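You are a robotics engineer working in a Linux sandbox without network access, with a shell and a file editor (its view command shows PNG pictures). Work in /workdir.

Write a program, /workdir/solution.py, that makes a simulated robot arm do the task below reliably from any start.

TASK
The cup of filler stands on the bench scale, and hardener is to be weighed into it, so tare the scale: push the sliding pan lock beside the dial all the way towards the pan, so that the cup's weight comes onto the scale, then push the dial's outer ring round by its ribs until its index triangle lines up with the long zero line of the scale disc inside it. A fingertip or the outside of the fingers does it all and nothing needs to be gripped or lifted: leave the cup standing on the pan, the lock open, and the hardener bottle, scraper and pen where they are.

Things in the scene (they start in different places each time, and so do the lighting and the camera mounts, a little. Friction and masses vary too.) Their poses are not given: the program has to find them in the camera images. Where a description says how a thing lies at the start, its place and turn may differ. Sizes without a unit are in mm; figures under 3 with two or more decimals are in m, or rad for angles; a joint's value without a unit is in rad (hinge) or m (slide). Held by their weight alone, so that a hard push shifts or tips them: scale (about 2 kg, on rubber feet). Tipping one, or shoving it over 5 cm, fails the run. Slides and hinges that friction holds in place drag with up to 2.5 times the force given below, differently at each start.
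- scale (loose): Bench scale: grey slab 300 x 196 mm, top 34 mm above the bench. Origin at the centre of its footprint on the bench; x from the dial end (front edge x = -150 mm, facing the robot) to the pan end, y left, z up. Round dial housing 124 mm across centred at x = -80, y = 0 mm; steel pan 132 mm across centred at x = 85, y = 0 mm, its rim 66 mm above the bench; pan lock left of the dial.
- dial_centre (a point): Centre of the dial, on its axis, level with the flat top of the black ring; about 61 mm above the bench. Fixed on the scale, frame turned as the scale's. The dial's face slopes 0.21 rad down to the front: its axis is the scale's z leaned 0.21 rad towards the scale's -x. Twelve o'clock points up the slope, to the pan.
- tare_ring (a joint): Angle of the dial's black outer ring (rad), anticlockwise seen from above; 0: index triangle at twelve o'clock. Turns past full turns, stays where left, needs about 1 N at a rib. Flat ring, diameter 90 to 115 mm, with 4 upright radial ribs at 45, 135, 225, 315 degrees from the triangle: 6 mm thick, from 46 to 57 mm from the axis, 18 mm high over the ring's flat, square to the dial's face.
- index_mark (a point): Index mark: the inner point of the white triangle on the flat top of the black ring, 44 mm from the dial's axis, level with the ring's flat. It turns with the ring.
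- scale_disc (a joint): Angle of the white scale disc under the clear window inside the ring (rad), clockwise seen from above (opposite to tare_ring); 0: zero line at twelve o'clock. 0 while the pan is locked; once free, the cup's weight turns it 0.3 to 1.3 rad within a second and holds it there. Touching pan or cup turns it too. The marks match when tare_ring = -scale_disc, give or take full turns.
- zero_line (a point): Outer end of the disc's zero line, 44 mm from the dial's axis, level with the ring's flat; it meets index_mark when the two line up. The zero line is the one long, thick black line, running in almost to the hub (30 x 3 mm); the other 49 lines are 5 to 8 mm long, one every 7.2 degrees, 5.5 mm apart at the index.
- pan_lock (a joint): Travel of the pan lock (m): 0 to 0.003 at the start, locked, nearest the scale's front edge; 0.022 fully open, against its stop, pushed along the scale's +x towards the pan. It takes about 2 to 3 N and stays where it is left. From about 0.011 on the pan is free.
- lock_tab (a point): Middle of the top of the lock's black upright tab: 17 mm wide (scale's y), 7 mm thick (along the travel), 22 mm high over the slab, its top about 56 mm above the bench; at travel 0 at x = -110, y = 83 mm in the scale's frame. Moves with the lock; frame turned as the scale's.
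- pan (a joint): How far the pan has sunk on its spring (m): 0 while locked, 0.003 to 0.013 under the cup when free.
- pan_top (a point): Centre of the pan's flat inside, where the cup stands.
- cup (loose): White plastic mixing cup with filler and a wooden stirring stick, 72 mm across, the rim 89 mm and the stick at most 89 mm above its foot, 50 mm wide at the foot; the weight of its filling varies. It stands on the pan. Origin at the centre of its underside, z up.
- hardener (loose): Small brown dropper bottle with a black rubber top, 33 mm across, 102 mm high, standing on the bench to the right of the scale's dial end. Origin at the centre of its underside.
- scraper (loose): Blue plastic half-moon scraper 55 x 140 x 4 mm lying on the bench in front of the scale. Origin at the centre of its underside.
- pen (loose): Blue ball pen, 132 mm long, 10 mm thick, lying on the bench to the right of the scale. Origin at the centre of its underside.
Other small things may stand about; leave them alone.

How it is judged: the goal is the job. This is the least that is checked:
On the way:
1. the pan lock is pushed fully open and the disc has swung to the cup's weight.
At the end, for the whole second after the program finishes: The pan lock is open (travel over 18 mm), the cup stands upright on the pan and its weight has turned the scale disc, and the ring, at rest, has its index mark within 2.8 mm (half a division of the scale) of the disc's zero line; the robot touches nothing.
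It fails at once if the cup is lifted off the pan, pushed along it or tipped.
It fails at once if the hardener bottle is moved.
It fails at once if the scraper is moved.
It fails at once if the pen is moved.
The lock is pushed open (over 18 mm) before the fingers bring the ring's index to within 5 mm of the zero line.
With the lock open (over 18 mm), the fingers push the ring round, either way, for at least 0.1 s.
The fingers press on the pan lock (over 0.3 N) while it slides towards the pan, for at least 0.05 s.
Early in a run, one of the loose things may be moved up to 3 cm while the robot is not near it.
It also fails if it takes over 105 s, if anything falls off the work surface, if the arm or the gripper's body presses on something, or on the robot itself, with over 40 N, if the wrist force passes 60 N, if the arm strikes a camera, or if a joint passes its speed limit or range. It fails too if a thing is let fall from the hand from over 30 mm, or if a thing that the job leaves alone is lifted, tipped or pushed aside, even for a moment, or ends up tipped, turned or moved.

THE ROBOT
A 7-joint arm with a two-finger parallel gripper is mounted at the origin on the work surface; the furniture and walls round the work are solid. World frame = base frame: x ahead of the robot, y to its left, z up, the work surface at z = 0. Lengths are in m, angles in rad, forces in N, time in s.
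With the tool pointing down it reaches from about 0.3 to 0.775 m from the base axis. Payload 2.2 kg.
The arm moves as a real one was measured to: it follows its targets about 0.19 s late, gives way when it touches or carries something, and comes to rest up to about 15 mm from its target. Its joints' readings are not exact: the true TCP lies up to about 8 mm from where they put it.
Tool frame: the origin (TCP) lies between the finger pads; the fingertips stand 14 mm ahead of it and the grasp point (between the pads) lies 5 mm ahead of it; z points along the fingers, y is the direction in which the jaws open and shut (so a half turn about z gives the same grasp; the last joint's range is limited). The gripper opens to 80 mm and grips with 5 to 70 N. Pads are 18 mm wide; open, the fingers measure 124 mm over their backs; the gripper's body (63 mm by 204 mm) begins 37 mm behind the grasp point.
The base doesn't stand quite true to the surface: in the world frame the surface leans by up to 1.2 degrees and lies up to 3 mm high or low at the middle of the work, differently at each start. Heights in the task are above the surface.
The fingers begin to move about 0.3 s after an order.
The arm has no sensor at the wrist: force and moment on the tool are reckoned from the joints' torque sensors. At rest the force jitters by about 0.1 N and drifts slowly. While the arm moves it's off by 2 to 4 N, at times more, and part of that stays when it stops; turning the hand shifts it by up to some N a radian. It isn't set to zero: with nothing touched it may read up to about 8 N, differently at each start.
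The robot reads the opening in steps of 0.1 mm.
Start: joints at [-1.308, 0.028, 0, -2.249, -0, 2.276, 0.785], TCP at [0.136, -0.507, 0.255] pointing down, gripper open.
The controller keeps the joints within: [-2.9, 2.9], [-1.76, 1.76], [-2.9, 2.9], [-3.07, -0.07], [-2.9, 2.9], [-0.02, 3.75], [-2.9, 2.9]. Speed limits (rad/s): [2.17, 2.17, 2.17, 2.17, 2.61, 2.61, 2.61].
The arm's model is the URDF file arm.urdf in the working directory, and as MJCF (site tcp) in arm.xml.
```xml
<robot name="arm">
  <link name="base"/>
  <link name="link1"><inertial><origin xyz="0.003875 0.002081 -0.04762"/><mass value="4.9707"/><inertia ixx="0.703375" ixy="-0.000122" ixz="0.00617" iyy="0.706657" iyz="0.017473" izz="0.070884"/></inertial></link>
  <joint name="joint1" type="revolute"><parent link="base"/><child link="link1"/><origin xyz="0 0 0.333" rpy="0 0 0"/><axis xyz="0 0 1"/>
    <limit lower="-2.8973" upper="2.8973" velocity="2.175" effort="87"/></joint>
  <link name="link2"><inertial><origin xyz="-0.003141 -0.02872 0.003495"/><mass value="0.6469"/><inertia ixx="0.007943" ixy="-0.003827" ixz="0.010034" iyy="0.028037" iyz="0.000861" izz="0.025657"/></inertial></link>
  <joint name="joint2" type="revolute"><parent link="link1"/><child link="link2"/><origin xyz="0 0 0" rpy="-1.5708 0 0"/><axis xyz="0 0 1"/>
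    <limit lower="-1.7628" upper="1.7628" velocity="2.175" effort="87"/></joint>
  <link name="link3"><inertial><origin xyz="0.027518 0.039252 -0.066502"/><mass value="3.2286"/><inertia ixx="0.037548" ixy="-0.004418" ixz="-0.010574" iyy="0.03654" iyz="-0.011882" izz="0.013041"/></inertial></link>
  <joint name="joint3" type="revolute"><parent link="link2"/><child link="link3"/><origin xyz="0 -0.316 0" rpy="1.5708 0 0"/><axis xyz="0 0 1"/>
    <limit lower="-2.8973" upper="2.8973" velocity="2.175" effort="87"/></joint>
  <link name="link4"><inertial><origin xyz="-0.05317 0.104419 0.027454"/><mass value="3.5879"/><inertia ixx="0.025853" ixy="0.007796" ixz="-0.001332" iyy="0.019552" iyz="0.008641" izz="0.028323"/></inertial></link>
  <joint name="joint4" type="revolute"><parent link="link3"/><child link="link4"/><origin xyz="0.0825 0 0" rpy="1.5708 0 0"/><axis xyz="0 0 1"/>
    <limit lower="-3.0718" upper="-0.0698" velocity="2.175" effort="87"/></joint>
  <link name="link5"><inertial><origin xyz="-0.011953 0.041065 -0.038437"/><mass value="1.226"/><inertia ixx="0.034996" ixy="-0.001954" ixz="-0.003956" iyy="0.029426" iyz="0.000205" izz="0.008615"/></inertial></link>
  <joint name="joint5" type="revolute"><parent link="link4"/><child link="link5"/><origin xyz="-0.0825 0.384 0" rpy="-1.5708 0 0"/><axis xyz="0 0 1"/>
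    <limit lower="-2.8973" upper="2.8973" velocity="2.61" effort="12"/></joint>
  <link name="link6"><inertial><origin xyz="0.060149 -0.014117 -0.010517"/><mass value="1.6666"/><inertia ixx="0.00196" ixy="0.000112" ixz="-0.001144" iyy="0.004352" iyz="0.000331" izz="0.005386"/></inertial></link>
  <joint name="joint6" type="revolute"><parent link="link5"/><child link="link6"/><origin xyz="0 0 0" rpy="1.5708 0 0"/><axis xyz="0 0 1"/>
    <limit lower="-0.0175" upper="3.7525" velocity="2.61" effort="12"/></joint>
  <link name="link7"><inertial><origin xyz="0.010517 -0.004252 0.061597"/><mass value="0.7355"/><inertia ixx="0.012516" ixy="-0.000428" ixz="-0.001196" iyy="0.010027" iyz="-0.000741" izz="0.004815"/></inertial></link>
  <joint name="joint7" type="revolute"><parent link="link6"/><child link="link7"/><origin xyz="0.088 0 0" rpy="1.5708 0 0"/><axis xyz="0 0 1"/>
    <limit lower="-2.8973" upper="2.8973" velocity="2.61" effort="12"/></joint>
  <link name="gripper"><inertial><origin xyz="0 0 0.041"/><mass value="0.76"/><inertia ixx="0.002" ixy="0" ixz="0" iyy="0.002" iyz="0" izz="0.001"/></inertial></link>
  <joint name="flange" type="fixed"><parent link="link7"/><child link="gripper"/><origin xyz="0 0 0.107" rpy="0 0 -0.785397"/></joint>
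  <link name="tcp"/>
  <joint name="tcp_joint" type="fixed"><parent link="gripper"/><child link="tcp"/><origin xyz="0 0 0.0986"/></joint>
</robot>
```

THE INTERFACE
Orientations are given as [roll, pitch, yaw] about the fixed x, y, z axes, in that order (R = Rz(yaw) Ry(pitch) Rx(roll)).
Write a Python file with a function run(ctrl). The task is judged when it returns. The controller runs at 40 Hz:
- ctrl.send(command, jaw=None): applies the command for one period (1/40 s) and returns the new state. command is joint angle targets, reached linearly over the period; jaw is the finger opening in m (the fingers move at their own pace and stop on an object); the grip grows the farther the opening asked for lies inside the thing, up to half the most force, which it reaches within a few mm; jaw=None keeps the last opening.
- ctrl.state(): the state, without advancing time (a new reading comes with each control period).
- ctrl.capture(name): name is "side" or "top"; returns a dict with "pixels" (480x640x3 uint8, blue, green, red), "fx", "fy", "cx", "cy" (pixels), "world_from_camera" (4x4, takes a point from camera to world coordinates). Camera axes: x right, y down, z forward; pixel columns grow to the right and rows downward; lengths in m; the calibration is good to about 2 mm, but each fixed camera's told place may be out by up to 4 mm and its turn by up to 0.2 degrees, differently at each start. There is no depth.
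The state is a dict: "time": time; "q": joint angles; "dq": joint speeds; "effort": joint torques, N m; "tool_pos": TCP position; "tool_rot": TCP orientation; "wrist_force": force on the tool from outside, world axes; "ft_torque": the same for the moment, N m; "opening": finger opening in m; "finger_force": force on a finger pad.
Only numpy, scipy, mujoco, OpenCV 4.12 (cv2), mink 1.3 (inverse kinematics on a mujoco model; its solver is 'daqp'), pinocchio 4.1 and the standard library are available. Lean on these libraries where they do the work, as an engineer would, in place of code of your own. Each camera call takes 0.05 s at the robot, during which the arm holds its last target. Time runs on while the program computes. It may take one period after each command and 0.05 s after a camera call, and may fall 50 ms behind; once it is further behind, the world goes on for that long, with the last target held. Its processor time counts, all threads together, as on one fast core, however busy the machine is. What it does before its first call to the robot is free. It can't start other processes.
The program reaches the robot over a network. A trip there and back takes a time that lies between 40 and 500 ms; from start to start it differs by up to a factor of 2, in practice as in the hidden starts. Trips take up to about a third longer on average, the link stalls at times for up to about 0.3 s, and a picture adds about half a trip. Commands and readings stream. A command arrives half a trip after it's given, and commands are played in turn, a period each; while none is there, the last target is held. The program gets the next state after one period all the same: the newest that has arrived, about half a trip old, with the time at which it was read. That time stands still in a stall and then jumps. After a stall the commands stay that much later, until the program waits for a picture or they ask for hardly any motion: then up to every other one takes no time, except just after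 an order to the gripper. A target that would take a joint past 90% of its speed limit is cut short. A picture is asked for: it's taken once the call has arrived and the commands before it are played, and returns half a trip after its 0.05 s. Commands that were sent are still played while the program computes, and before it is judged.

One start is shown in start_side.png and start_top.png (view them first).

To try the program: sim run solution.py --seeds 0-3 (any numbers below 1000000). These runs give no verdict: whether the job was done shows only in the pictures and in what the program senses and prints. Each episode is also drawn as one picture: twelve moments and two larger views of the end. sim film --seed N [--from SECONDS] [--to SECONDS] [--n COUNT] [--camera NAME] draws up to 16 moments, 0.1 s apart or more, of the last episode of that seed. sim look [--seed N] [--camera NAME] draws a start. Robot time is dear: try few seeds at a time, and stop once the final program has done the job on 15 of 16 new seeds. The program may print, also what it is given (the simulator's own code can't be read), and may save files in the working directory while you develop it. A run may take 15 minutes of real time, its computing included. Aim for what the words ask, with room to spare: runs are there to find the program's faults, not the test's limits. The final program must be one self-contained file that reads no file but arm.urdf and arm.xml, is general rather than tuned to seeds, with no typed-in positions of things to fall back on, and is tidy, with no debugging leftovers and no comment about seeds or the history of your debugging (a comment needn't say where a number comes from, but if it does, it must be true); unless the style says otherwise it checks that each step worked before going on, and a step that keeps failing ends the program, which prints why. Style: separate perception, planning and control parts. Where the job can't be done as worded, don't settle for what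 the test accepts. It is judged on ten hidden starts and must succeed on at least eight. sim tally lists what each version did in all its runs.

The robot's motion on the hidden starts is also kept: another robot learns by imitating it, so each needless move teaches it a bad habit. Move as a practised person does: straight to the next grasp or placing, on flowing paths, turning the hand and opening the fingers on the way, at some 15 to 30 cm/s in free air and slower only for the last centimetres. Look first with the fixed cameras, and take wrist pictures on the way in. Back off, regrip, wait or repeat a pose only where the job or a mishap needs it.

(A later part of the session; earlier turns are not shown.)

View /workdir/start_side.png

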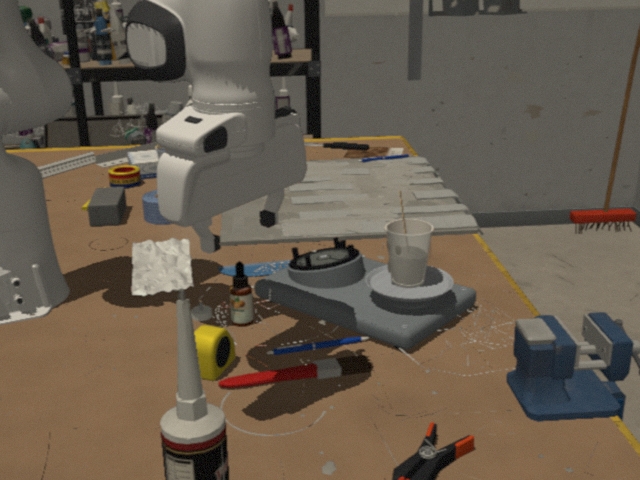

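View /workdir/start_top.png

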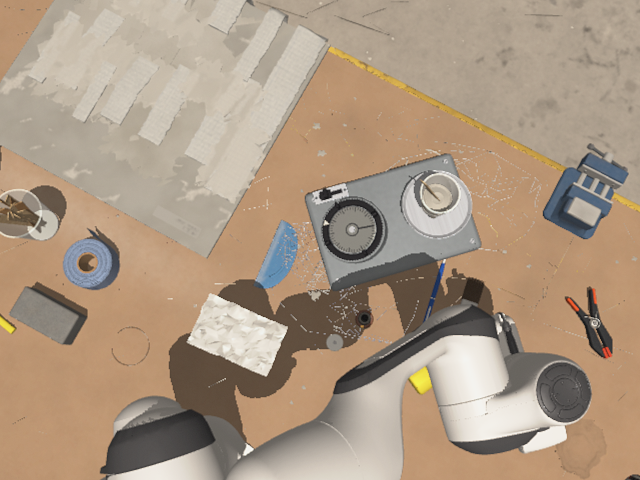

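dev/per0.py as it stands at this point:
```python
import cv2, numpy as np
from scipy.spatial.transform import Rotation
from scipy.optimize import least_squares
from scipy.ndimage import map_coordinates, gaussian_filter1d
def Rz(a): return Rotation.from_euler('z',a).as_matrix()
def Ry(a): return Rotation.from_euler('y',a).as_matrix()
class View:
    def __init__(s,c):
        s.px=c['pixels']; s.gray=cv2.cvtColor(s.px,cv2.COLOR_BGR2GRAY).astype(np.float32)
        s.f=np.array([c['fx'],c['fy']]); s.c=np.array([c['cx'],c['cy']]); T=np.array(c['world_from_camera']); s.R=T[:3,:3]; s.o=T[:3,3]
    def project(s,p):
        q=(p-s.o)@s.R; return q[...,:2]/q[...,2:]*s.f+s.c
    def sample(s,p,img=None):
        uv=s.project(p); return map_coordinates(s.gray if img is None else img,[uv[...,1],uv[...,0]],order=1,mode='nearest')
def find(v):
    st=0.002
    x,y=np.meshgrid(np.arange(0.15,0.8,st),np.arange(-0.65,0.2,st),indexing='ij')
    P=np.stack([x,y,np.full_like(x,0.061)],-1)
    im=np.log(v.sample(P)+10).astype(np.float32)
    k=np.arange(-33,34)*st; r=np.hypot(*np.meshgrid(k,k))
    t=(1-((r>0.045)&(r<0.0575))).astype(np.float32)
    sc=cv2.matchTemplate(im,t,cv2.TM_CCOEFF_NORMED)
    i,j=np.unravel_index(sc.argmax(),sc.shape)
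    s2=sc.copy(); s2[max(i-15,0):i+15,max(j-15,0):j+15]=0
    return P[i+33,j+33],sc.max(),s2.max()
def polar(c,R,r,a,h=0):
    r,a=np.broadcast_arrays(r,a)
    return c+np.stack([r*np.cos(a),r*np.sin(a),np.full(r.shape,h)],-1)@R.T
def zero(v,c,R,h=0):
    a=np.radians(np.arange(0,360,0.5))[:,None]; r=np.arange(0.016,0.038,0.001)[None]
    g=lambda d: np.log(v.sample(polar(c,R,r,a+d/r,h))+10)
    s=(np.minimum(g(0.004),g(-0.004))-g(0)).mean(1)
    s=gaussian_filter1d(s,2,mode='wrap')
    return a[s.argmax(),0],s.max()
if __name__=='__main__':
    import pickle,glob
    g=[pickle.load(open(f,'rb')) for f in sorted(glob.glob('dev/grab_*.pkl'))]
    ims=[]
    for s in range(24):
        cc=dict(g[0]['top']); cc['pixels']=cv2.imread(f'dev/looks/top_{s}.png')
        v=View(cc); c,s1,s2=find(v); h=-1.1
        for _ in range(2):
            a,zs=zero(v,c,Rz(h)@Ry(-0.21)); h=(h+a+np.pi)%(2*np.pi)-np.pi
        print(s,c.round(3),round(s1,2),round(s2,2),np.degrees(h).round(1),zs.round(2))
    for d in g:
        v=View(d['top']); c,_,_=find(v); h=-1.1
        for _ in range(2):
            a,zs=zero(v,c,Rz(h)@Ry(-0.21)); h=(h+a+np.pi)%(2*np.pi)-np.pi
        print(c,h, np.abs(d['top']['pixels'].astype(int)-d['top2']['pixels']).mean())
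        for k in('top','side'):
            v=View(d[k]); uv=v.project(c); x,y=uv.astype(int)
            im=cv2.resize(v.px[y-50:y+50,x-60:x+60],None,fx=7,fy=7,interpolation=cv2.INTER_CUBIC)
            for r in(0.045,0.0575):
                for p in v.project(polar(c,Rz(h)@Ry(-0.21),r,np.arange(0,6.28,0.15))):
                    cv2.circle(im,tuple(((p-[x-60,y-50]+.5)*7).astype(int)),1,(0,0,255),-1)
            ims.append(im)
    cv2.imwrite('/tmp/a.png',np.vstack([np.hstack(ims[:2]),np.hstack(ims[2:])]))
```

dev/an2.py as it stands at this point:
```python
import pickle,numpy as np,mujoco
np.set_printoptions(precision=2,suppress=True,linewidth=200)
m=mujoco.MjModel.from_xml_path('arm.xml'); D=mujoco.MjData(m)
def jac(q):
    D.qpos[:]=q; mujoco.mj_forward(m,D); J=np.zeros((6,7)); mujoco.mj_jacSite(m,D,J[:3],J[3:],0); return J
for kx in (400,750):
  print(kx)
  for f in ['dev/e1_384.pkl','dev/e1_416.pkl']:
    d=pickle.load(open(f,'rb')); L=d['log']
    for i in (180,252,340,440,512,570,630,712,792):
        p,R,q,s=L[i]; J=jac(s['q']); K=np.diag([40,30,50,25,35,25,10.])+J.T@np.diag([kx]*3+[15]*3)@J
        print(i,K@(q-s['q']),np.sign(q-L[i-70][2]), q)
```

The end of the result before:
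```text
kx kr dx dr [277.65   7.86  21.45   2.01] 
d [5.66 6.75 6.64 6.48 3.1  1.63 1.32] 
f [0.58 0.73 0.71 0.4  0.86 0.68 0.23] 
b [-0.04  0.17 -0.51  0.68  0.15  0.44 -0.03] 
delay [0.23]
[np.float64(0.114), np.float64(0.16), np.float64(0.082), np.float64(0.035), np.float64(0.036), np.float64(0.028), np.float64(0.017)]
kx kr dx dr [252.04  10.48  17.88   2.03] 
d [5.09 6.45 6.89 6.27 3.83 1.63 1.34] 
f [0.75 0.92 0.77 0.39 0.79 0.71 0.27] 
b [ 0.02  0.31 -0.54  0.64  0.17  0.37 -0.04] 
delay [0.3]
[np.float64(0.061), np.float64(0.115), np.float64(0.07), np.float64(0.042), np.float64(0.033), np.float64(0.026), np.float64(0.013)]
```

```bash
cd /workdir; cat > solution.py <<'E'
"""Tare a bench scale: slide the pan lock open, then turn the ring's index onto the zero line.

The shut fingers do all the pushing. The fixed cameras locate the dial, and then the finger
pads in the same pictures, so that the errors of the cameras and of the joint readings cancel.
The ring is swept round in one stroke, whose last degrees are measured by the top camera.
"""
from dataclasses import dataclass, replace
from pathlib import Path

import cv2
import mink
import mujoco
import numpy as np
from scipy.ndimage import gaussian_filter1d, map_coordinates
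from scipy.optimize import least_squares
from scipy.spatial.transform import Rotation

DEG = np.pi / 180
RATE = 40

# The scale. Lock positions are measured from the dial's centre, along the scale's axes.
DIAL_HEIGHT = 0.061
DIAL_SLOPE = 0.21
RING_INNER, RING_OUTER, RING_THICKNESS = 0.045, 0.0575, 0.004
DISC_DEPTH = 0.003
RIB_INNER, RIB_OUTER, RIB_THICKNESS, RIB_HEIGHT = 0.046, 0.057, 0.006, 0.018
RIB_ANGLES = np.array([45, 135, 225, 315]) * DEG
TAB_CLOSED = np.array([-0.030, 0.083, -0.005])
TAB_THICKNESS = 0.007
LOCK_TRAVEL = 0.022
DISC_SWING = (0.2, 1.45)

# The shut fingers, in the tool frame.
TIP_AHEAD = 0.014
TIP_HALF_X, TIP_HALF_Y = 0.009, 0.012
PAD_HALF_Y, PAD_LENGTH = 0.0078, 0.018


class Failure(Exception):
    """A step that did not work and cannot be repeated usefully."""


def wrap(angle):
    return (angle + np.pi) % (2 * np.pi) - np.pi


def matrix(rpy):
    return Rotation.from_euler("xyz", rpy).as_matrix()


def fingertip(state):
    """Middle of the fingertips according to the joint readings."""
    return state["tool_pos"] + TIP_AHEAD * matrix(state["tool_rot"])[:, 2]


@dataclass(frozen=True)
class Scale:
    """Where the scale stands: its dial's centre and the heading of its x axis."""
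    centre: np.ndarray
    heading: float

    @property
    def axes(self):
        return matrix([0, 0, self.heading])

    @property
    def dial_axes(self):
        return matrix([0, -DIAL_SLOPE, self.heading])

    def point(self, offset):
        return self.centre + np.asarray(offset) @ self.axes.T

    def dial_point(self, radius, angle, height=0.0):
        """Points over the ring's flat; angles run anticlockwise from twelve o'clock."""
        radius, angle, height = np.broadcast_arrays(radius, angle, height)
        local = np.stack([radius * np.cos(angle), radius * np.sin(angle), height], -1)
        return self.centre + local @ self.dial_axes.T


# ---------------------------------------------------------------------------- perception

class View:
    """One picture, its camera, and the robot's state when it was taken."""

    def __init__(self, picture, state):
        self.state = state
        self.value = picture["pixels"].max(axis=2).astype(np.float32)
        self.log_value = np.log(self.value + 10)
        self.focal = np.array([picture["fx"], picture["fy"]])
        self.principal = np.array([picture["cx"], picture["cy"]])
        pose = np.asarray(picture["world_from_camera"])
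        self.axes, self.origin = pose[:3, :3], pose[:3, 3]

    def project(self, points):
        local = (points - self.origin) @ self.axes
        return local[..., :2] / local[..., 2:] * self.focal + self.principal

    def sample(self, image, points):
        return sample_pixels(image, self.project(points))

    def pin(self, point, pixel):
        """Correct the camera's aim so that point falls on pixel."""
        self.principal = self.principal + pixel - self.project(point)


def sample_pixels(image, pixels):
    return map_coordinates(image, [pixels[..., 1], pixels[..., 0]], order=1, mode="nearest")


def search_dial(top):
    """Rough centre of the black ring, from a plan view of the bench within reach."""
    step, half = 0.002, 33
    x, y = np.meshgrid(np.arange(0.15, 0.8, step), np.arange(-0.65, 0.3, step), indexing="ij")
    grid = np.stack([x, y, np.full_like(x, DIAL_HEIGHT)], -1)
    plan = cv2.remap(top.log_value, top.project(grid).astype(np.float32), None, cv2.INTER_LINEAR)
    ticks = np.arange(-half, half + 1) * step
    radius = np.hypot(*np.meshgrid(ticks, ticks))
    template = ((radius < RING_INNER) | (radius > RING_OUTER)).astype(np.float32)
    _, score, _, (col, row) = cv2.minMaxLoc(cv2.matchTemplate(plan, template, cv2.TM_CCOEFF_NORMED))
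    if score < 0.4:
        raise Failure("the dial is not to be seen from above")
    return grid[row + half, col + half]


def refine_dial(top, scale):
    """Centre the scale on the ring's inner edge. Part of the ring may be hidden."""
    angles = np.arange(0, 360, 2.0) * DEG
    radii = np.arange(RING_INNER - 0.005, RING_INNER + 0.0051, 0.00025)
    for _ in range(2):
        points = scale.dial_point(radii, angles[:, None], -DISC_DEPTH / 2)
        profile = top.sample(top.value, points)
        fall = -gaussian_filter1d(profile, 3, axis=1, order=1, mode="nearest")
        edge = radii[fall.argmax(axis=1)]
        inside, outside = (top.sample(top.log_value, scale.dial_point(edge + d, angles))
                           for d in (-0.0025, 0.004))
        seen = inside - outside > 0.3
        if seen.mean() < 0.25:
            raise Failure("too little of the ring is in view")
        normals = np.stack([np.cos(angles), np.sin(angles)], -1)[seen]
        fit = least_squares(lambda p: normals @ p[:2] + p[2] - (edge[seen] - RING_INNER) * 1e3,
                            np.zeros(3), loss="cauchy", f_scale=0.5).x
        shift = scale.dial_axes[:, :2] @ fit[:2] * 1e-3
        scale = replace(scale, centre=scale.centre + shift)
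    return scale


def read_zero_line(top, scale, around=0.0, span=np.pi):
    """Angle of the disc's long line on the dial, or None if it does not show."""
    angles = around + np.arange(-span, span, 0.25 * DEG)
    radii = np.arange(0.015, 0.0381, 0.001)

    def shade(aside):
        points = scale.dial_point(radii, angles[:, None] + aside / radii, -DISC_DEPTH)
        return top.sample(top.log_value, points)

    contrast = np.minimum(shade(0.004), shade(-0.004)) - shade(0.0)
    score = gaussian_filter1d(contrast.mean(axis=1), 4)
    best = score.argmax()
    if score[best] < 0.2 or np.percentile(contrast[best], 20) < 0.1:
        return None
    return wrap(angles[best])


def read_index(top, scale, around=0.0, span=np.pi):
    """Angle of the ring's white triangle on the dial, or None if it does not show."""
    angles = around + np.arange(-span, span, DEG)
    radii = np.arange(0.049, 0.0541, 0.001)

    def shade(image, at):
        return top.sample(image, scale.dial_point(radii, at[:, None])).mean(axis=1)

    flanks = [shade(top.log_value, angles + d * DEG) for d in (-14, -10, 10, 14)]
    score = shade(top.log_value, angles) - np.max(flanks, axis=0)
    if score.max() < 0.4:
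        return None
    near = angles[score.argmax()] + np.arange(-9, 9.1, 0.25) * DEG
    profile = shade(top.value, near)
    weight = np.maximum(profile - (0.7 * profile.min() + 0.3 * profile.max()), 0)
    return wrap(np.average(near, weights=weight))


def locate_locked_scale(top):
    """Find the scale; while the pan is locked, the zero line gives its heading."""
    centre = search_dial(top)
    scale = Scale(centre, np.arctan2(centre[1], centre[0]))
    for _ in range(3):
        scale = refine_dial(top, scale)
        line = read_zero_line(top, scale)
        if line is None:
            raise Failure("the zero line is not to be seen")
        scale = replace(scale, heading=wrap(scale.heading + line))
    return scale


def ring_pixel(view, scale, index):
    """The pixel of the dial's centre, from the outline of the ring and its ribs."""
    half, reach, zoom = 56, 16, 4
    expected = view.project(scale.centre)
    corner = np.round(expected).astype(int) - half
    canvas = np.zeros((2 * half * zoom,) * 2, np.uint8)

    def outline(points):
        fine = (view.project(points).reshape(-1, 2) - corner + 0.5) * zoom - 0.5
        return cv2.convexHull(np.round(fine).astype(np.int32))

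    circle = np.arange(0, 360, 5) * DEG
    wall = scale.dial_point(RING_OUTER, circle, np.array([[0], [-RING_THICKNESS]]))
    cv2.fillConvexPoly(canvas, outline(wall), 255)
    openings = [cv2.fillConvexPoly(np.zeros_like(canvas),
                                   outline(scale.dial_point(RING_INNER, circle, height)), 255)
                for height in (0, -DISC_DEPTH)]
    canvas[(openings[0] & openings[1]) > 0] = 0
    radii, sides, heights = np.meshgrid([RIB_INNER, RIB_OUTER], [-0.5, 0.5], [0, RIB_HEIGHT])
    for rib in index + RIB_ANGLES:
        box = scale.dial_point(radii, rib + sides * RIB_THICKNESS / radii, heights)
        cv2.fillConvexPoly(canvas, outline(box), 255)
    shape = cv2.resize(canvas, None, fx=1 / zoom, fy=1 / zoom, interpolation=cv2.INTER_AREA)
    mask = cv2.dilate((shape > 0).astype(np.uint8), np.ones((7, 7), np.uint8))
    template = -cv2.GaussianBlur(shape.astype(np.float32), (0, 0), 0.7)
    size = 2 * (half + reach)
    patch = cv2.getRectSubPix(view.log_value, (size, size), tuple(corner + half - 0.5))
    scores = np.nan_to_num(cv2.matchTemplate(patch, template, cv2.TM_CCOEFF_NORMED, mask=mask))
    scores = cv2.resize(scores, None, fx=8, fy=8, interpolation=cv2.INTER_CUBIC)
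    _, score, _, peak = cv2.minMaxLoc(scores)
    if score < 0.5:
        raise Failure("the ring is not to be seen from the side")
    return expected + (np.array(peak) + 0.5) / 8 - 0.5 - reach


def pad_scores(view, offsets):
    """How well the pads' black flank shows where each offset from the joint readings puts it."""
    tip, axes = fingertip(view.state), matrix(view.state["tool_rot"])
    middle = tip + axes @ [TIP_HALF_X, 0, -PAD_LENGTH / 2]
    shifts = view.project(middle + offsets) - view.project(middle)
    along = np.linspace(-0.6, 0.6, 4)
    score = 0
    for across_axis, along_axis, margin in ((1, 2, 0.003), (2, 1, 0.003)):
        half = {1: PAD_HALF_Y, 2: PAD_LENGTH / 2}
        for side in (-1, 1):
            edge = (middle + side * half[across_axis] * axes[:, across_axis]
                    + np.outer(along * half[along_axis], axes[:, along_axis]))
            step = side * margin * axes[:, across_axis]
            outer, inner = (sample_pixels(view.log_value, view.project(p) + shifts[:, None])
                            for p in (edge + step, edge - step))
            score = score + np.tanh((outer - inner) / 0.8).mean(axis=1) / 4
    return score


def locate_fingertip(top, side, scale, index):
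    """True fingertip minus the one read from the joints, in the frame the scale was found in."""
    side.pin(scale.centre, ring_pixel(side, scale, index))
    offset = np.zeros(3)
    for reach, count in ((0.022, 23), (0.002, 9)):
        ticks = np.linspace(-reach, reach, count)
        offsets = offset + np.stack(np.meshgrid(ticks, ticks, ticks), -1).reshape(-1, 3)
        scores = np.array([pad_scores(view, offsets) for view in (top, side)])
        best = scores.sum(axis=0).argmax()
        offset = offsets[best]
    if scores[:, best].min() < 0.2:
        raise Failure("the finger pads are not to be seen")
    return offset


# ------------------------------------------------------------------------------ planning

# Leaning far back shows the pads to the top camera. For pushing, the hand stands about square
# to the dial, and rolled so that the body's right end passes over the hardener bottle.
LOOK_LEAN, WORK_LEAN, WORK_ROLL = 33 * DEG, 11 * DEG, 10 * DEG
FAST, NEAR, SWEEP, SLOW = 0.28, 0.15, 0.08, 0.03
LOCK_LINE = TAB_CLOSED + [-TAB_THICKNESS / 2 - TIP_HALF_X, 0.002, -0.0105]
LOCK_STOP = LOCK_LINE + [LOCK_TRAVEL, 0, 0]
SWEEP_RADIUS = (RIB_INNER + RIB_OUTER) / 2
SWEEP_HEIGHT, CROSSING_HEIGHT = 0.009, RIB_HEIGHT + 0.018


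@dataclass(frozen=True)
class Waypoint:
    """A fingertip pose, the speed on the way to it, and the force to be pushed with there."""
    position: np.ndarray
    rpy: np.ndarray
    speed: float
    force: np.ndarray = (0.0, 0.0, 0.0)


def waypoint(scale, position, speed, lean=WORK_LEAN, push=0.0):
    rpy = np.array([np.pi - WORK_ROLL, -lean, scale.heading])
    return Waypoint(position, rpy, speed, push * scale.axes[:, 0])


def plan_approach(scale):
    """To above and before the lock, where both cameras see the pads and the dial."""
    return [waypoint(scale, scale.point(LOCK_LINE + [-0.045, 0, 0.055]), FAST, LOOK_LEAN)]


def plan_lock_push(scale, force):
    return [waypoint(scale, scale.point(LOCK_LINE + [-0.018, 0, 0.002]), 0.10),
            waypoint(scale, scale.point(LOCK_LINE + [-0.004, 0, 0]), 0.05),
            waypoint(scale, scale.point(LOCK_LINE + [0.004, 0, 0]), 0.04, push=3.0),
            waypoint(scale, scale.point(LOCK_STOP), SLOW, push=force)]


def plan_lock_press(scale, force):
    return [waypoint(scale, scale.point(LOCK_STOP), SLOW, push=force)]


def plan_lock_exit(scale):
    return [waypoint(scale, scale.point(LOCK_STOP + [-0.004, 0, 0.002]), 0.05),
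            waypoint(scale, scale.point(LOCK_STOP + [-0.010, 0, 0.048]), NEAR)]


@dataclass(frozen=True)
class Stroke:
    """A push on one rib. sense is +1 anticlockwise; rib is its angle from the index."""
    sense: int
    rib: float

    @classmethod
    def turning(cls, turn):
        """Take the rib that leaves the hand on the dial's far side from the index."""
        return cls(1, RIB_ANGLES[2]) if turn > 0 else cls(-1, RIB_ANGLES[1])

    def contact(self, index):
        """The fingertip's angle on the dial when it touches the rib, the index being at index."""
        ticks = np.linspace(-1, 1, 41)
        x, y = np.meshgrid(ticks * TIP_HALF_X, ticks * TIP_HALF_Y)
        section = (x + 1j * y).ravel()
        rib = angle = index + self.rib
        for _ in range(8):
            points = section * np.exp(-1j * angle) + SWEEP_RADIUS
            points = points[(abs(points) > RIB_INNER) & (abs(points) < RIB_OUTER)]
            lead = np.max(self.sense * np.angle(points) + RIB_THICKNESS / 2 / abs(points))
            angle = rib - self.sense * lead
        return angle


def plan_arc(scale, start, end):
    """Along the ring between two fingertip angles, slowing for the last centimetre."""
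    angles = np.linspace(start, end, int(abs(end - start) / (3 * DEG)) + 2)[1:]
    return [waypoint(scale, scale.dial_point(SWEEP_RADIUS, angle, SWEEP_HEIGHT),
                     SWEEP if abs(end - angle) > 8 * DEG else SLOW) for angle in angles]


def plan_sweep(scale, stroke, contact, end):
    """Over the ribs, down into the gap behind the chosen one, and round to end."""
    above, down = contact - stroke.sense * np.array([28, 18]) * DEG
    return [waypoint(scale, scale.dial_point(SWEEP_RADIUS, above, CROSSING_HEIGHT), NEAR),
            waypoint(scale, scale.dial_point(SWEEP_RADIUS, down, SWEEP_HEIGHT), SWEEP),
            *plan_arc(scale, down, end)]


def plan_ring_exit(scale, stroke, angle):
    """Off the rib, then up and away from the marks."""
    back = angle - stroke.sense * 9 * DEG
    clear = scale.dial_point(SWEEP_RADIUS, back, CROSSING_HEIGHT)
    return [waypoint(scale, scale.dial_point(SWEEP_RADIUS, back, SWEEP_HEIGHT + 0.004), 0.05),
            waypoint(scale, clear, NEAR),
            waypoint(scale, clear + scale.axes @ [-0.02, 0.01, 0.04], NEAR)]


def trajectory(start, waypoints, blend):
    """One row (position, rpy, force) per period, with corners and ends rounded over blend s."""
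    rows, times = [start], [0.0]
    for point in waypoints:
        last = rows[-1]
        row = np.r_[point.position, last[3:6] + wrap(point.rpy - last[3:6]), point.force]
        change = row - last
        times.append(times[-1] + max(np.linalg.norm(change[:3]) / point.speed,
                                     np.linalg.norm(change[3:6]) / 0.8,
                                     np.linalg.norm(change[6:]) / 40, 1e-3))
        rows.append(row)
    window = np.hanning(int(blend * RATE) + 2)[1:-1]
    ticks = np.arange(2 - len(window), np.ceil(times[-1] * RATE) + len(window)) / RATE
    return np.stack([np.convolve(np.interp(ticks, times, column), window / window.sum(), "valid")
                     for column in np.transpose(rows)], -1)


# ------------------------------------------------------------------------------- control

class Arm:
    """Streams fingertip paths, offsetting the targets for the arm's give and joint friction."""

    # The arm behaves like springs in the joints and at the tool, with friction in the joints.
    JOINT_STIFFNESS = np.array([40.0, 30, 50, 25, 35, 25, 10])
    TOOL_STIFFNESS = np.array([300.0, 300, 300, 10, 10, 10])
    FRICTION = np.array([0.55, 0.7, 0.6, 0.35, 0.7, 0.6, 0.22])
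    BIAS = np.array([0.0, 0.24, 0.0, 0.66, 0.16, 0.4, -0.03])
    REVERSAL = 0.003
    FORCE_LIMIT = 25.0

    def __init__(self, model):
        self.configuration = mink.Configuration(model)
        self.tool = mink.FrameTask("tcp", "site", position_cost=1.0, orientation_cost=0.5)
        self.elbow = mink.PostureTask(model, cost=[0, 0, 0.1, 0, 0, 0, 0])
        self.elbow.set_target(np.zeros(7))
        self.limits = [mink.ConfigurationLimit(model, min_distance_from_limits=0.08)]
        self.offset = np.zeros(3)
        self.slip = np.zeros(7)
        self.ticks = 0

    def connect(self, ctrl):
        self.ctrl = ctrl
        state = ctrl.state()
        self.configuration.update(state["q"])
        self.row = np.r_[fingertip(state), state["tool_rot"], np.zeros(3)]
        self.rest_force = state["wrist_force"]

    def look(self, camera):
        picture = self.ctrl.capture(camera)
        return View(picture, self.ctrl.state())

    def calibrate(self, offset):
        """From now on, positions are those of the true fingertip."""
        self.row[:3] += offset - self.offset
        self.offset = offset

    def tip(self, state):
        return fingertip(state) + self.offset

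    def follow(self, waypoints, blend=0.35, settle=0.25):
        rows = trajectory(self.row, waypoints, blend)
        for row in [*rows, *[rows[-1]] * int(settle * RATE)]:
            state = self.ctrl.send(self._command(row), jaw=0.0)
            self.row = row
            if np.linalg.norm(state["wrist_force"] - self.rest_force) > self.FORCE_LIMIT:
                self.ctrl.send(state["q"])
                raise Failure("the hand ran into something")

    def _command(self, row):
        axes = matrix(row[3:6])
        tcp = row[:3] - self.offset - TIP_AHEAD * axes[:, 2]
        self.tool.set_target(mink.SE3.from_rotation_and_translation(mink.SO3.from_matrix(axes), tcp))
        before = self.configuration.q
        for _ in range(2):
            step = mink.solve_ik(self.configuration, [self.tool, self.elbow], 1.0, "daqp",
                                 damping=1e-6, limits=self.limits)
            self.configuration.integrate_inplace(step, 1.0)
        q = self.configuration.q
        jacobian = np.zeros((6, 7))
        mujoco.mj_jacSite(self.configuration.model, self.configuration.data,
                          jacobian[:3], jacobian[3:], 0)
        self.slip = np.clip(self.slip + (q - before) / self.REVERSAL, -1, 1)
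        self.ticks += 1
        fade_in = min(self.ticks / RATE, 1.0)
        wrench = np.r_[row[6:], np.cross(TIP_AHEAD * axes[:, 2], row[6:])]
        torque = fade_in * (self.FRICTION * self.slip + self.BIAS) + jacobian.T @ wrench
        stiffness = np.diag(self.JOINT_STIFFNESS) + jacobian.T * self.TOOL_STIFFNESS @ jacobian
        return q + np.linalg.solve(stiffness, torque)


# ------------------------------------------------------------------------------- the job

ATTEMPTS = 3
LOCK_FORCES = (8.5, 10.5, 12.5)
STOP_SHORT, ON_THE_MARK, GOOD_ENOUGH = 7 * DEG, 1.0 * DEG, 2.0 * DEG


def approach(arm):
    """Go to the lock and measure scale and fingertip there. Returns the scale and its index."""
    scale = locate_locked_scale(arm.look("top"))
    for attempt in range(ATTEMPTS):
        arm.follow(plan_approach(scale), blend=0.7, settle=0.3)
        top, side = arm.look("top"), arm.look("side")
        try:
            scale = locate_locked_scale(top)
            index = read_index(top, scale)
            if index is None:
                raise Failure("the index triangle is not to be seen")
            arm.calibrate(locate_fingertip(top, side, scale, index))
            return scale, index
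        except Failure:
            if attempt == ATTEMPTS - 1:
                raise


def open_lock(arm, scale):
    """Push the lock to its stop. Returns the scale and the angle its zero line has swung to."""
    plan = plan_lock_push
    for force in LOCK_FORCES:
        arm.follow(plan(scale, force), settle=0.4)
        plan = plan_lock_press
        top = arm.look("top")
        scale = refine_dial(top, scale)
        short = (scale.point(LOCK_STOP) - arm.tip(top.state)) @ scale.axes[:, 0]
        zero = read_zero_line(top, scale, -np.mean(DISC_SWING), np.ptp(DISC_SWING) / 2)
        if short < 0.0025 and zero is not None:
            return scale, zero
    arm.follow(plan_lock_exit(scale))
    raise Failure("the lock did not reach its stop" if zero is not None else "the disc did not swing")


def turn_ring(arm, scale, index, zero, lead_in):
    """One stroke that brings the index to the zero line, and the retreat from it."""
    turn = wrap(zero - index)
    stroke = Stroke.turning(turn)
    goal = index + turn
    aim = goal - stroke.sense * min(STOP_SHORT, abs(turn) / 2 + 2 * DEG)
    angle = stroke.contact(aim)
    arm.follow(lead_in + plan_sweep(scale, stroke, stroke.contact(index), angle))
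    for _ in range(6):
        index = read_index(arm.look("top"), scale, goal, 30 * DEG)
        if index is None:
            break
        left = wrap(goal - index)
        if stroke.sense * left < ON_THE_MARK:
            break
        end = angle + stroke.contact(goal) - stroke.contact(goal - left)
        arm.follow(plan_arc(scale, angle, end), settle=0.35)
        angle = end
    arm.follow(plan_ring_exit(scale, stroke, angle))


def tare(arm):
    scale, index = approach(arm)
    scale, zero = open_lock(arm, scale)
    lead_in = plan_lock_exit(scale)
    for _ in range(ATTEMPTS):
        turn_ring(arm, scale, index, zero, lead_in)
        lead_in = []
        top = arm.look("top")
        scale = refine_dial(top, scale)
        index, zero = read_index(top, scale), read_zero_line(top, scale, zero, 30 * DEG)
        if index is None or zero is None:
            raise Failure("the marks cannot be read after turning the ring")
        if abs(wrap(zero - index)) < GOOD_ENOUGH:
            return wrap(zero - index)
    raise Failure("the index would not come to rest on the zero line")


def run(ctrl):
    arm = Arm(mujoco.MjModel.from_xml_path(str(Path(__file__).with_name("arm.xml"))))
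    arm.connect(ctrl)
    try:
        miss = tare(arm)
        print(f"Tared: the index is {abs(miss) * 44:.1f} mm from the zero line.")
    except Failure as reason:
        print(f"Stopped: {reason}.")
E
cat > dev/t1.py <<'E'
import sys,pickle,glob,time; sys.path.insert(0,'.')
from solution import *
import solution as S
np.set_printoptions(precision=1,suppress=True,linewidth=200)
g=[pickle.load(open(f,'rb')) for f in sorted(glob.glob('dev/grab_*.pkl'))]
def hub(v,sc):
    a=np.arange(0,360,6)*DEG
    from scipy.optimize import minimize
    f=lambda p: v.sample(v.value,replace(sc,centre=sc.centre+sc.dial_axes[:,:2]@p[:2]*1e-3).dial_point(p[2]*1e-3,a,-DISC_DEPTH)).mean()
    return minimize(f,[0.1,0.1,11],method='Nelder-Mead',options=dict(initial_simplex=[[0,0,11],[1,0,11],[0,1,11],[0,0,12]])).x
for s in range(24):
    cc=dict(g[0]['top']); cc['pixels']=cv2.imread(f'dev/looks/top_{s}.png')
    v=View(cc,None); t=time.process_time(); sc=locate_locked_scale(v); i=read_index(v,sc)
    print(s,sc.centre*1e3,round(sc.heading/DEG,1),round(i/DEG%360,1),hub(v,sc),round(time.process_time()-t,2))
for f in ['dev/e1_384.pkl','dev/e1_416.pkl']:
    d=pickle.load(open(f,'rb')); V=[View(c[2],c[3]) for c in d['caps']]
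    for k in (2,4,6,9):
        t=time.process_time(); sc=locate_locked_scale(V[0]); i=read_index(V[0],sc); s2=refine_dial(V[k],sc)
        print(sc.centre*1e3,(s2.centre-sc.centre)*1e3,ring_pixel(V[k+1],sc,i)-V[k+1].project(sc.centre),end=' ')
        o=locate_fingertip(V[k],V[k+1],sc,i); print(o*1e3,[pad_scores(v,o[None])[0].round(2) for v in V[k:k+2]],round(time.process_time()-t,2))
E
python3 dev/t1.py
```

```text
0 [ 383.1 -225.3   60.7] -59.0 86.6 [-0.4  0.4 11.5] 0.07
1 [ 446.1 -174.    60.9] -61.6 155.0 [-0.4  0.2 11.7] 0.07
2 [ 511.5 -213.6   61. ] -67.7 75.2 [ 0.2  0.2 11.2] 0.06
3 [ 432.3 -253.3   60.9] -76.2 114.1 [-0.8  0.6 11.5] 0.06
4 [ 429.4 -173.4   60.8] -62.8 29.9 [-0.6  1.  11.5] 0.07
5 [ 489.5 -228.8   60.8] -76.5 169.2 [-0.6  0.7 11.4] 0.07
6 [ 436.6 -175.4   61. ] -60.0 71.3 [-0.7  0.4 11.2] 0.07
7 [ 400.2 -222.    61. ] -60.8 99.9 [-0.7  0.7 11.7] 0.06
8 [ 468.3 -201.6   60.9] -68.1 70.2 [-0.5  0.5 11.4] 0.06
9 [ 422.5 -281.2   60.9] -81.5 56.2 [-0.7  0.4 11.4] 0.07
10 [ 403.3 -202.4   60.9] -60.6 107.3 [-0.6  0.8 11.3] 0.06
11 [ 370.8 -249.3   61. ] -64.3 173.2 [-0.3 -0.1 11.9] 0.06
12 [ 469.8 -215.    60.8] -77.4 25.0 [-0.8  0.7 11.2] 0.06
13 [ 488.5 -282.8   61.1] -60.5 177.3 [-0.2  0.4 11.6] 0.06
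14 [ 468.8 -255.7   61.1] -61.4 134.2 [-0.8  0.4 11.5] 0.06
15 [ 432.5 -260.8   60.9] -64.7 124.3 [-0.8  0.4 11.5] 0.07
16 [ 411.2 -250.8   61.2] -74.1 133.7 [-0.6  0.4 11.3] 0.07
17 [ 409.5 -217.3   60.7] -69.2 62.0 [-0.6  0.1 11.6] 0.07
18 [ 511.2 -269.9   60.8] -65.3 136.8 [-0.5  0.8 11.3] 0.07
19 [ 459.5 -256.2   60.8] -77.3 149.1 [-0.6  0.7 11.1] 0.07
20 [ 420.6 -205.3   61. ] -68.9 101.3 [-0.   0.2 11.4] 0.07
21 [ 442.2 -204.3   60.9] -78.8 96.6 [-0.8  0.4 11.9] 0.07
22 [ 398.3 -215.6   61. ] -65.0 85.4 [-0.4  0.3 11.5] 0.06
23 [ 526.3 -252.7   60.8] -78.5 161.5 [-0.1  0.5 11.6] 0.06
[ 383.1 -225.3   60.7] [-0. -0.  0.] [-2.6  0.4] [ 0.5 -0.5 -5. ] [np.float32(0.56), np.float32(0.76)] 0.11
[ 383.1 -225.3   60.7] [-0. -0.  0.] [-2.6  0.4] [ 0.5  2.  -5.5] [np.float32(0.53), np.float32(0.78)] 0.1
[ 383.1 -225.3   60.7] [ 0.1 -0.2  0.1] [-2.6  0.4] [-3. -5. -2.] [np.float32(0.44), np.float32(0.8)] 0.1
[ 383.1 -225.3   60.7] [ 0.1 -0.3  0.1] [-2.6  0.4] [-3.5 -6.  -2.5] [np.float32(0.49), np.float32(0.77)] 0.1
[ 415.9 -194.2   60.9] [ 0. -0.  0.] [5.4 1.8] [-6.  6. -3.] [np.float32(0.61), np.float32(0.78)] 0.1
[ 415.9 -194.2   60.9] [-0.  0. -0.] [5.4 1.8] [-6.5  6.5 -2. ] [np.float32(0.6), np.float32(0.78)] 0.1
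[ 415.9 -194.2   60.9] [-0.1  0.  -0. ] [5.4 1.8] [-7.5  3.  -0.5] [np.float32(0.41), np.float32(0.8)] 0.1
[ 415.9 -194.2   60.9] [ 0. -0.  0.] [5.4 1.8] [-6.   6.5 -2.5] [np.float32(0.44), np.float32(0.79)] 0.1
```

```bash
cd /workdir; cat > dev/t2.py <<'E'
import sys,time; sys.path.insert(0,'.')
from solution import *
np.set_printoptions(precision=2,suppress=True,linewidth=200)
m=mujoco.MjModel.from_xml_path('arm.xml')
q0=np.array([-1.308,0.028,0,-2.249,0,2.276,0.785])
class C:
    def __init__(s): s.Q=[q0]; s.d=mujoco.MjData(m)
    def state(s):
        s.d.qpos[:]=s.Q[-1]; mujoco.mj_kinematics(m,s.d)
        return dict(q=s.Q[-1],tool_pos=s.d.site_xpos[0].copy(),tool_rot=Rotation.from_matrix(s.d.site_xmat[0].reshape(3,3)).as_euler('xyz'),wrist_force=np.zeros(3))
    def send(s,q,jaw=None): s.Q.append(q); return s.state()
g=np.stack(np.meshgrid(np.linspace(-.0315,.0315,7),np.linspace(-.102,.102,41),[-.046,-.08,-.13]),-1).reshape(-1,3)
for c,h in (((.37,-.2),-58),((.5,-.28),-82),((.38,-.28),-82),((.5,-.18),-58)):
  for idx,z in ((25,-17),(100,-75),(160,-17),(110,-75),(185,-17)):
    sc=Scale(np.r_[c,.061],h*DEG); a=Arm(m); ct=C(); a.connect(ct); rows=[]
    oc=a._command
    a._command=lambda r:(rows.append(r),oc(r))[1]
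    t=time.process_time()
    a.follow(plan_approach(sc),.7); a.follow(plan_lock_push(sc,8.5)); turn=wrap((z-idx)*DEG); st=Stroke.turning(turn)
    e=st.contact(idx*DEG+turn); a.follow(plan_lock_exit(sc)+plan_sweep(sc,st,st.contact(idx*DEG),e)); a.follow(plan_ring_exit(sc,st,e))
    t=(time.process_time()-t)/len(rows); Q=np.array(ct.Q)
    P=np.concatenate([r[:3]+g@matrix(r[3:6]).T for r in rows])-sc.centre; S=P@sc.axes; Dl=P@sc.dial_axes; r=np.hypot(*Dl[:,:2].T)
    bot=(S[:,1]<-.108)&(S[:,0]<.08); cup=S[:,2]<.15
    print(idx,z,'T %.1f ms %.1f'%(len(rows)/40,t*1e3),'rib %.0f bottle %.0f cup %.0f low %.0f'%((Dl[(r>.044)&(r<.059),2].min()-.018)*1e3,(S[bot,2].min()+.061-.102)*1e3,(np.hypot(S[cup,0]-.165,S[cup,1]).min()-.036)*1e3,P[:,2].min()*1e3+61),np.abs(np.diff(Q,axis=0)).max(0)*40)
  print(Q.min(0),Q.max(0))
for s in (Stroke.turning(1),Stroke.turning(-1)): print([round((s.contact(i*DEG)-i*DEG-s.rib)/DEG,1) for i in range(-80,0,5)])
E
python3 dev/t2.py
```

```text
25 -17 T 9.3 ms 0.4 rib 22 bottle 18 cup 81 low 67 [0.97 0.66 0.4  0.82 2.18 0.87 2.46]
100 -75 T 11.1 ms 1.0 rib 18 bottle 13 cup 81 low 67 [0.97 0.6  0.4  0.82 2.18 0.82 2.46]
160 -17 T 10.9 ms 1.0 rib 18 bottle 13 cup 64 low 67 [0.97 0.58 0.4  0.82 2.18 0.73 2.46]
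110 -75 T 11.0 ms 1.0 rib 21 bottle 26 cup 59 low 67 [0.97 0.64 0.4  0.82 2.18 0.79 2.46]
185 -17 T 10.7 ms 1.0 rib 22 bottle 72 cup 61 low 67 [0.97 0.59 0.4  0.82 2.18 0.73 2.46]
[-1.31 -0.25 -0.02 -2.87 -1.31  2.28  0.78] [-0.07  0.35  0.01 -2.25  0.    2.87  2.83]
25 -17 T 9.5 ms 1.1 rib 22 bottle 18 cup 85 low 67 [0.65 0.57 0.15 0.69 0.87 0.76 1.43]
100 -75 T 11.2 ms 1.0 rib 18 bottle 13 cup 85 low 67 [0.65 0.55 0.15 0.67 0.87 0.85 1.43]
160 -17 T 11.1 ms 1.0 rib 18 bottle 13 cup 64 low 67 [0.65 0.55 0.15 0.67 0.87 0.68 1.43]
110 -75 T 11.2 ms 0.9 rib 21 bottle 26 cup 59 low 67 [0.65 0.55 0.16 0.67 0.87 0.81 1.43]
185 -17 T 10.8 ms 1.0 rib 22 bottle 67 cup 61 low 67 [0.65 0.55 0.16 0.67 0.87 0.68 1.43]
[-1.31 -0.05 -0.01 -2.53 -0.87  2.27  0.78] [-0.16  0.71  0.   -1.76  0.    2.69  2.74]
25 -17 T 9.2 ms 1.1 rib 22 bottle 18 cup 75 low 67 [0.87 0.62 0.49 0.66 1.54 0.76 1.84]
100 -75 T 10.9 ms 1.0 rib 18 bottle 13 cup 75 low 67 [0.87 0.58 0.49 0.66 1.54 0.8  1.84]
160 -17 T 10.8 ms 1.0 rib 18 bottle 13 cup 64 low 67 [0.87 0.48 0.49 0.66 1.54 0.71 1.84]
110 -75 T 10.8 ms 1.0 rib 21 bottle 26 cup 59 low 67 [0.87 0.53 0.49 0.66 1.54 0.77 1.84]
185 -17 T 10.5 ms 1.0 rib 22 bottle 77 cup 61 low 67 [0.87 0.48 0.49 0.66 1.54 0.71 1.84]
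[-1.31 -0.11 -0.06 -2.65 -1.03  2.28  0.78] [-0.19  0.48  0.01 -2.19  0.    2.76  2.83]
25 -17 T 9.7 ms 1.0 rib 22 bottle 18 cup 121 low 67 [0.73 0.51 0.12 0.66 1.1  0.88 1.47]
100 -75 T 11.3 ms 1.0 rib 18 bottle 13 cup 99 low 67 [0.73 0.49 0.16 0.66 1.1  0.83 1.47]
160 -17 T 11.2 ms 1.0 rib 18 bottle 13 cup 64 low 67 [0.73 0.49 0.18 0.66 1.1  0.72 1.47]
110 -75 T 11.3 ms 0.9 rib 21 bottle 26 cup 59 low 67 [0.73 0.49 0.16 0.66 1.1  0.79 1.47]
185 -17 T 10.9 ms 1.0 rib 22 bottle 64 cup 61 low 67 [0.73 0.5  0.18 0.66 1.1  0.72 1.47]
[-1.31 -0.16 -0.01 -2.71 -1.1   2.28  0.78] [ 0.01  0.57  0.   -2.04  0.    2.79  2.79]
[np.float64(-20.4), np.float64(-20.3), np.float64(-20.1), np.float64(-19.7), np.float64(-19.2), np.float64(-18.5), np.float64(-17.7), np.float64(-16.9), np.float64(-17.3), np.float64(-17.7), np.float64(-18.2), np.float64(-19.0), np.float64(-19.6), np.float64(-20.3), np.float64(-20.4), np.float64(-20.4)]
[np.float64(18.0), np.float64(16.9), np.float64(16.3), np.float64(15.4), np.float64(14.9), np.float64(14.4), np.float64(13.9), np.float64(13.5), np.float64(14.2), np.float64(15.0), np.float64(16.0), np.float64(17.3), np.float64(18.4), np.float64(19.0), np.float64(19.6), np.float64(20.0)]
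```

```bash
cd /workdir; cat > dev/t3.py <<'E'
exec(open('dev/t2.py').read().split('g=np.stack')[0])
cam=np.array([.21,-.245,1.37])
for lean in (22,25,28):
 for roll in (0,10,18):
  for dy in (0,-15):
   out=[];vis=[]
   for c,h in (((.37,-.2),-58),((.5,-.28),-82),((.38,-.28),-82),((.5,-.18),-58),((.37,-.19),-82),((.48,-.18),-82)):
    sc=Scale(np.r_[c,.061],h*DEG); a=Arm(m); a.limits=[]; ct=C(); a.connect(ct)
    w=plan_approach(sc)[0]; w=replace(w,rpy=np.array([np.pi-roll*DEG,-lean*DEG,(h+dy)*DEG])); a.follow([w],.7,0)
    Q=np.array(ct.Q); out.append(np.r_[Q[-1,4:],(np.abs(np.diff(Q,axis=0)).max(0)*40)[[4,6]]])
    d=(cam-w.position)@matrix(w.rpy); vis.append(np.arctan2(d[0],-d[2])/DEG)
   print(lean,roll,dy,np.abs(out).max(0),np.array(vis).round())
E
python3 dev/t3.py
```

```text
22 0 0 [1.29 2.86 2.88 1.69 2.03] [24. 23. 23. 22. 27. 27.]
22 0 -15 [1.08 2.74 3.   1.28 1.84] [27. 27. 26. 26. 30. 31.]
22 10 0 [1.01 2.64 2.73 0.96 1.46] [25. 24. 24. 23. 29. 29.]
22 10 -15 [0.82 2.53 2.86 0.8  1.47] [28. 29. 27. 27. 31. 33.]
22 18 0 [0.88 2.46 2.66 0.8  1.34] [27. 26. 26. 25. 30. 31.]
22 18 -15 [0.67 2.36 2.79 0.7  1.46] [29. 31. 29. 29. 33. 35.]
25 0 0 [1.42 2.83 2.97 1.94 2.25] [27. 26. 26. 25. 30. 30.]
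25 0 -15 [1.17 2.71 3.07 1.46 2.  ] [30. 30. 29. 29. 33. 34.]
25 10 0 [1.11 2.62 2.8  1.12 1.61] [28. 27. 28. 26. 32. 32.]
25 10 -15 [0.88 2.51 2.92 0.93 1.57] [31. 32. 30. 31. 34. 36.]
25 18 0 [0.94 2.45 2.73 0.91 1.44] [30. 29. 29. 28. 34. 34.]
25 18 -15 [0.73 2.34 2.84 0.79 1.54] [33. 34. 32. 33. 36. 38.]
28 0 0 [1.52 2.79 3.04 2.19 2.47] [30. 29. 29. 28. 33. 33.]
28 0 -15 [1.25 2.67 3.12 1.64 2.16] [33. 33. 32. 32. 36. 37.]
28 10 0 [1.19 2.6  2.87 1.28 1.76] [31. 30. 31. 29. 35. 35.]
28 10 -15 [0.94 2.48 2.98 1.06 1.69] [34. 35. 34. 34. 38. 39.]
28 18 0 [1.   2.43 2.79 1.03 1.55] [33. 33. 32. 31. 37. 38.]
28 18 -15 [0.79 2.32 2.9  0.9  1.63] [36. 37. 35. 36. 39. 42.]
```

```bash
cd /workdir; python3 - <<'E'
s=open('solution.py').read()
s=s.replace("LOOK_LEAN, WORK_LEAN, WORK_ROLL = 33 * DEG, 11 * DEG, 10 * DEG","LOOK_TILT = (26 * DEG, 16 * DEG)\nWORK_TILT = (11 * DEG, 10 * DEG)")
s=s.replace("""lean=WORK_LEAN, push=0.0):
    rpy = np.array([np.pi - WORK_ROLL, -lean, scale.heading])""","""tilt=WORK_TILT, push=0.0):
    lean, roll = tilt
    rpy = np.array([np.pi - roll, -lean, scale.heading])""").replace("FAST, LOOK_LEAN","FAST, LOOK_TILT")
open('solution.py','w').write(s)
E
python3 dev/t2.py | head -12
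cat > dev/mk.sh <<'E'
sed 's/^def run(ctrl)/def run0(ctrl)/; s#str(Path(__file__).with_name("arm.xml"))#"/workdir/arm.xml"#' solution.py > dev/logged.py
cat >> dev/logged.py <<'X'

import pickle,time,os
LOG=[];CAPS=[];EV=[]
class P:
    def __init__(s,c): s.c=c
    def state(s): return s.c.state()
    def send(s,q,jaw=None):
        st=s.c.send(q,jaw); LOG.append((ROW[0],ROW[1],q,st)); return st
    def capture(s,n):
        c=s.c.capture(n); CAPS.append((n,len(LOG),c,s.c.state())); return c
ROW=[None,None]
_c=Arm._command
def _cmd(self,row):
    q=_c(self,row); ROW[:]=row.copy(),(self.offset.copy(),self.configuration.q); return q
Arm._command=_cmd
def tr(name,fmt):
    f=globals()[name]
    def g(*a,**k):
        r=f(*a,**k); EV.append((name,len(CAPS),r))
        if fmt and r is not None and (name!='read_zero_line' or len(a)>2): print('  t=%.1f'%CAPS[-1][3]['time'],name,fmt(r))
        return r
    globals()[name]=g
tr('locate_locked_scale',lambda r:(np.round(r.centre*1e3,1),round(float(r.heading/DEG),1)))
tr('refine_dial',None); tr('ring_pixel',None)
tr('locate_fingertip',lambda r:np.round(r*1e3,1)); tr('read_index',lambda r:round(r/DEG,1)); tr('read_zero_line',lambda r:round(r/DEG,1))
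def run(ctrl):
    try: run0(P(ctrl))
    finally:
        ev=[(n,k,(r.centre,r.heading) if isinstance(r,Scale) else r) for n,k,r in EV]
        f='/workdir/dev/r_%d.pkl'%int(abs(CAPS[0][2]['world_from_camera'][0,3])*1e6); print(f)
        pickle.dump(dict(log=LOG,caps=CAPS,ev=ev),open(f,'wb'))
X
E
sh dev/mk.sh; echo 'print(os.getcwd(), globals().get("__file__"))' >> dev/logged.py; sim run dev/logged.py --seeds 0-1
```

```text
25 -17 T 9.3 ms 0.3 rib 22 bottle 18 cup 71 low 67 [0.88 0.66 0.17 0.76 0.99 0.88 1.51]
100 -75 T 11.1 ms 1.0 rib 18 bottle 13 cup 71 low 67 [0.88 0.6  0.18 0.76 0.99 0.82 1.51]
160 -17 T 10.9 ms 1.0 rib 18 bottle 13 cup 64 low 67 [0.88 0.54 0.2  0.76 0.99 0.8  1.51]
110 -75 T 11.0 ms 1.0 rib 21 bottle 26 cup 59 low 67 [0.88 0.64 0.18 0.76 0.99 0.8  1.51]
185 -17 T 10.7 ms 1.0 rib 22 bottle 85 cup 61 low 67 [0.88 0.59 0.19 0.76 0.99 0.8  1.51]
[-1.31 -0.23 -0.01 -2.83 -1.01  2.28  0.78] [-0.06  0.35  0.01 -2.25  0.    2.86  2.69]
25 -17 T 9.5 ms 1.1 rib 22 bottle 18 cup 78 low 67 [0.65 0.57 0.15 0.74 0.61 0.77 1.21]
100 -75 T 11.2 ms 1.0 rib 18 bottle 13 cup 78 low 67 [0.65 0.57 0.15 0.74 0.61 0.85 1.21]
160 -17 T 11.1 ms 1.0 rib 18 bottle 13 cup 64 low 67 [0.65 0.57 0.15 0.74 0.61 0.77 1.21]
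110 -75 T 11.2 ms 1.0 rib 21 bottle 26 cup 59 low 67 [0.65 0.57 0.16 0.74 0.61 0.81 1.21]
185 -17 T 10.8 ms 1.0 rib 22 bottle 81 cup 61 low 67 [0.65 0.57 0.16 0.74 0.61 0.77 1.21]
[-1.31 -0.04 -0.01 -2.49 -0.66  2.17  0.78] [-0.17  0.71  0.   -1.76  0.    2.59  2.55]
seed 0: ran (16.42 s, 0.14 s of it while the program computed)
  peaks (forces smoothed over 0.04 s; joint_speed as a share of its limit): {'wrist_N': 8.98, 'joint_speed': 0.56}
  printed:
    /workdir /workdir/dev/logged.py
      t=0.2 locate_locked_scale (array([ 383.1, -225.3,   60.7]), -59.0)
      t=3.6 locate_locked_scale (array([ 383.1, -225.3,   60.7]), -59.0)
      t=3.6 read_index 86.6
      t=3.6 locate_fingertip [ 1.5  5.  -6.5]
      t=6.4 read_zero_line -29.3
      t=7.6 read_zero_line -32.3
      t=12.0 read_index -5.7
      t=13.5 read_index -31.9
      t=15.0 read_index -34.0
      t=15.0 read_zero_line -32.1
    Tared: the index is 1.5 mm from the zero line.
    /workdir/dev/r_196292.pkl
seed 1: ran (23.24 s, 0.16 s of it while the program computed)
  peaks (forces smoothed over 0.04 s; joint_speed as a share of its limit): {'wrist_N': 9.52, 'joint_speed': 0.51}
  printed:
    /workdir /workdir/dev/logged.py
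      t=0.3 locate_locked_scale (array([ 415.9, -194.2,   60.9]), -62.0)
      t=4.1 locate_locked_scale (array([ 415.9, -194.2,   60.9]), -62.0)
      t=4.1 read_index 154.5
      t=4.1 locate_fingertip [-6.   9.5 -3. ]
      t=7.1 read_zero_line -27.3
      t=8.4 read_zero_line -28.1
      t=15.1 read_index -70.1
      t=15.1 read_zero_line -29.8
      t=17.7 read_index -40.2
      t=19.1 read_index -31.6
      t=20.2 read_index -30.6
      t=21.8 read_index -30.5
      t=21.8 read_zero_line -29.8
    Tared: the index is 0.5 mm from the zero line.
    /workdir/dev/r_220690.pkl
seed 0 drawn, picture: /workdir/pics/film_6_0.png
seed 1 drawn, picture: /workdir/pics/film_6_1.png
2 run
```

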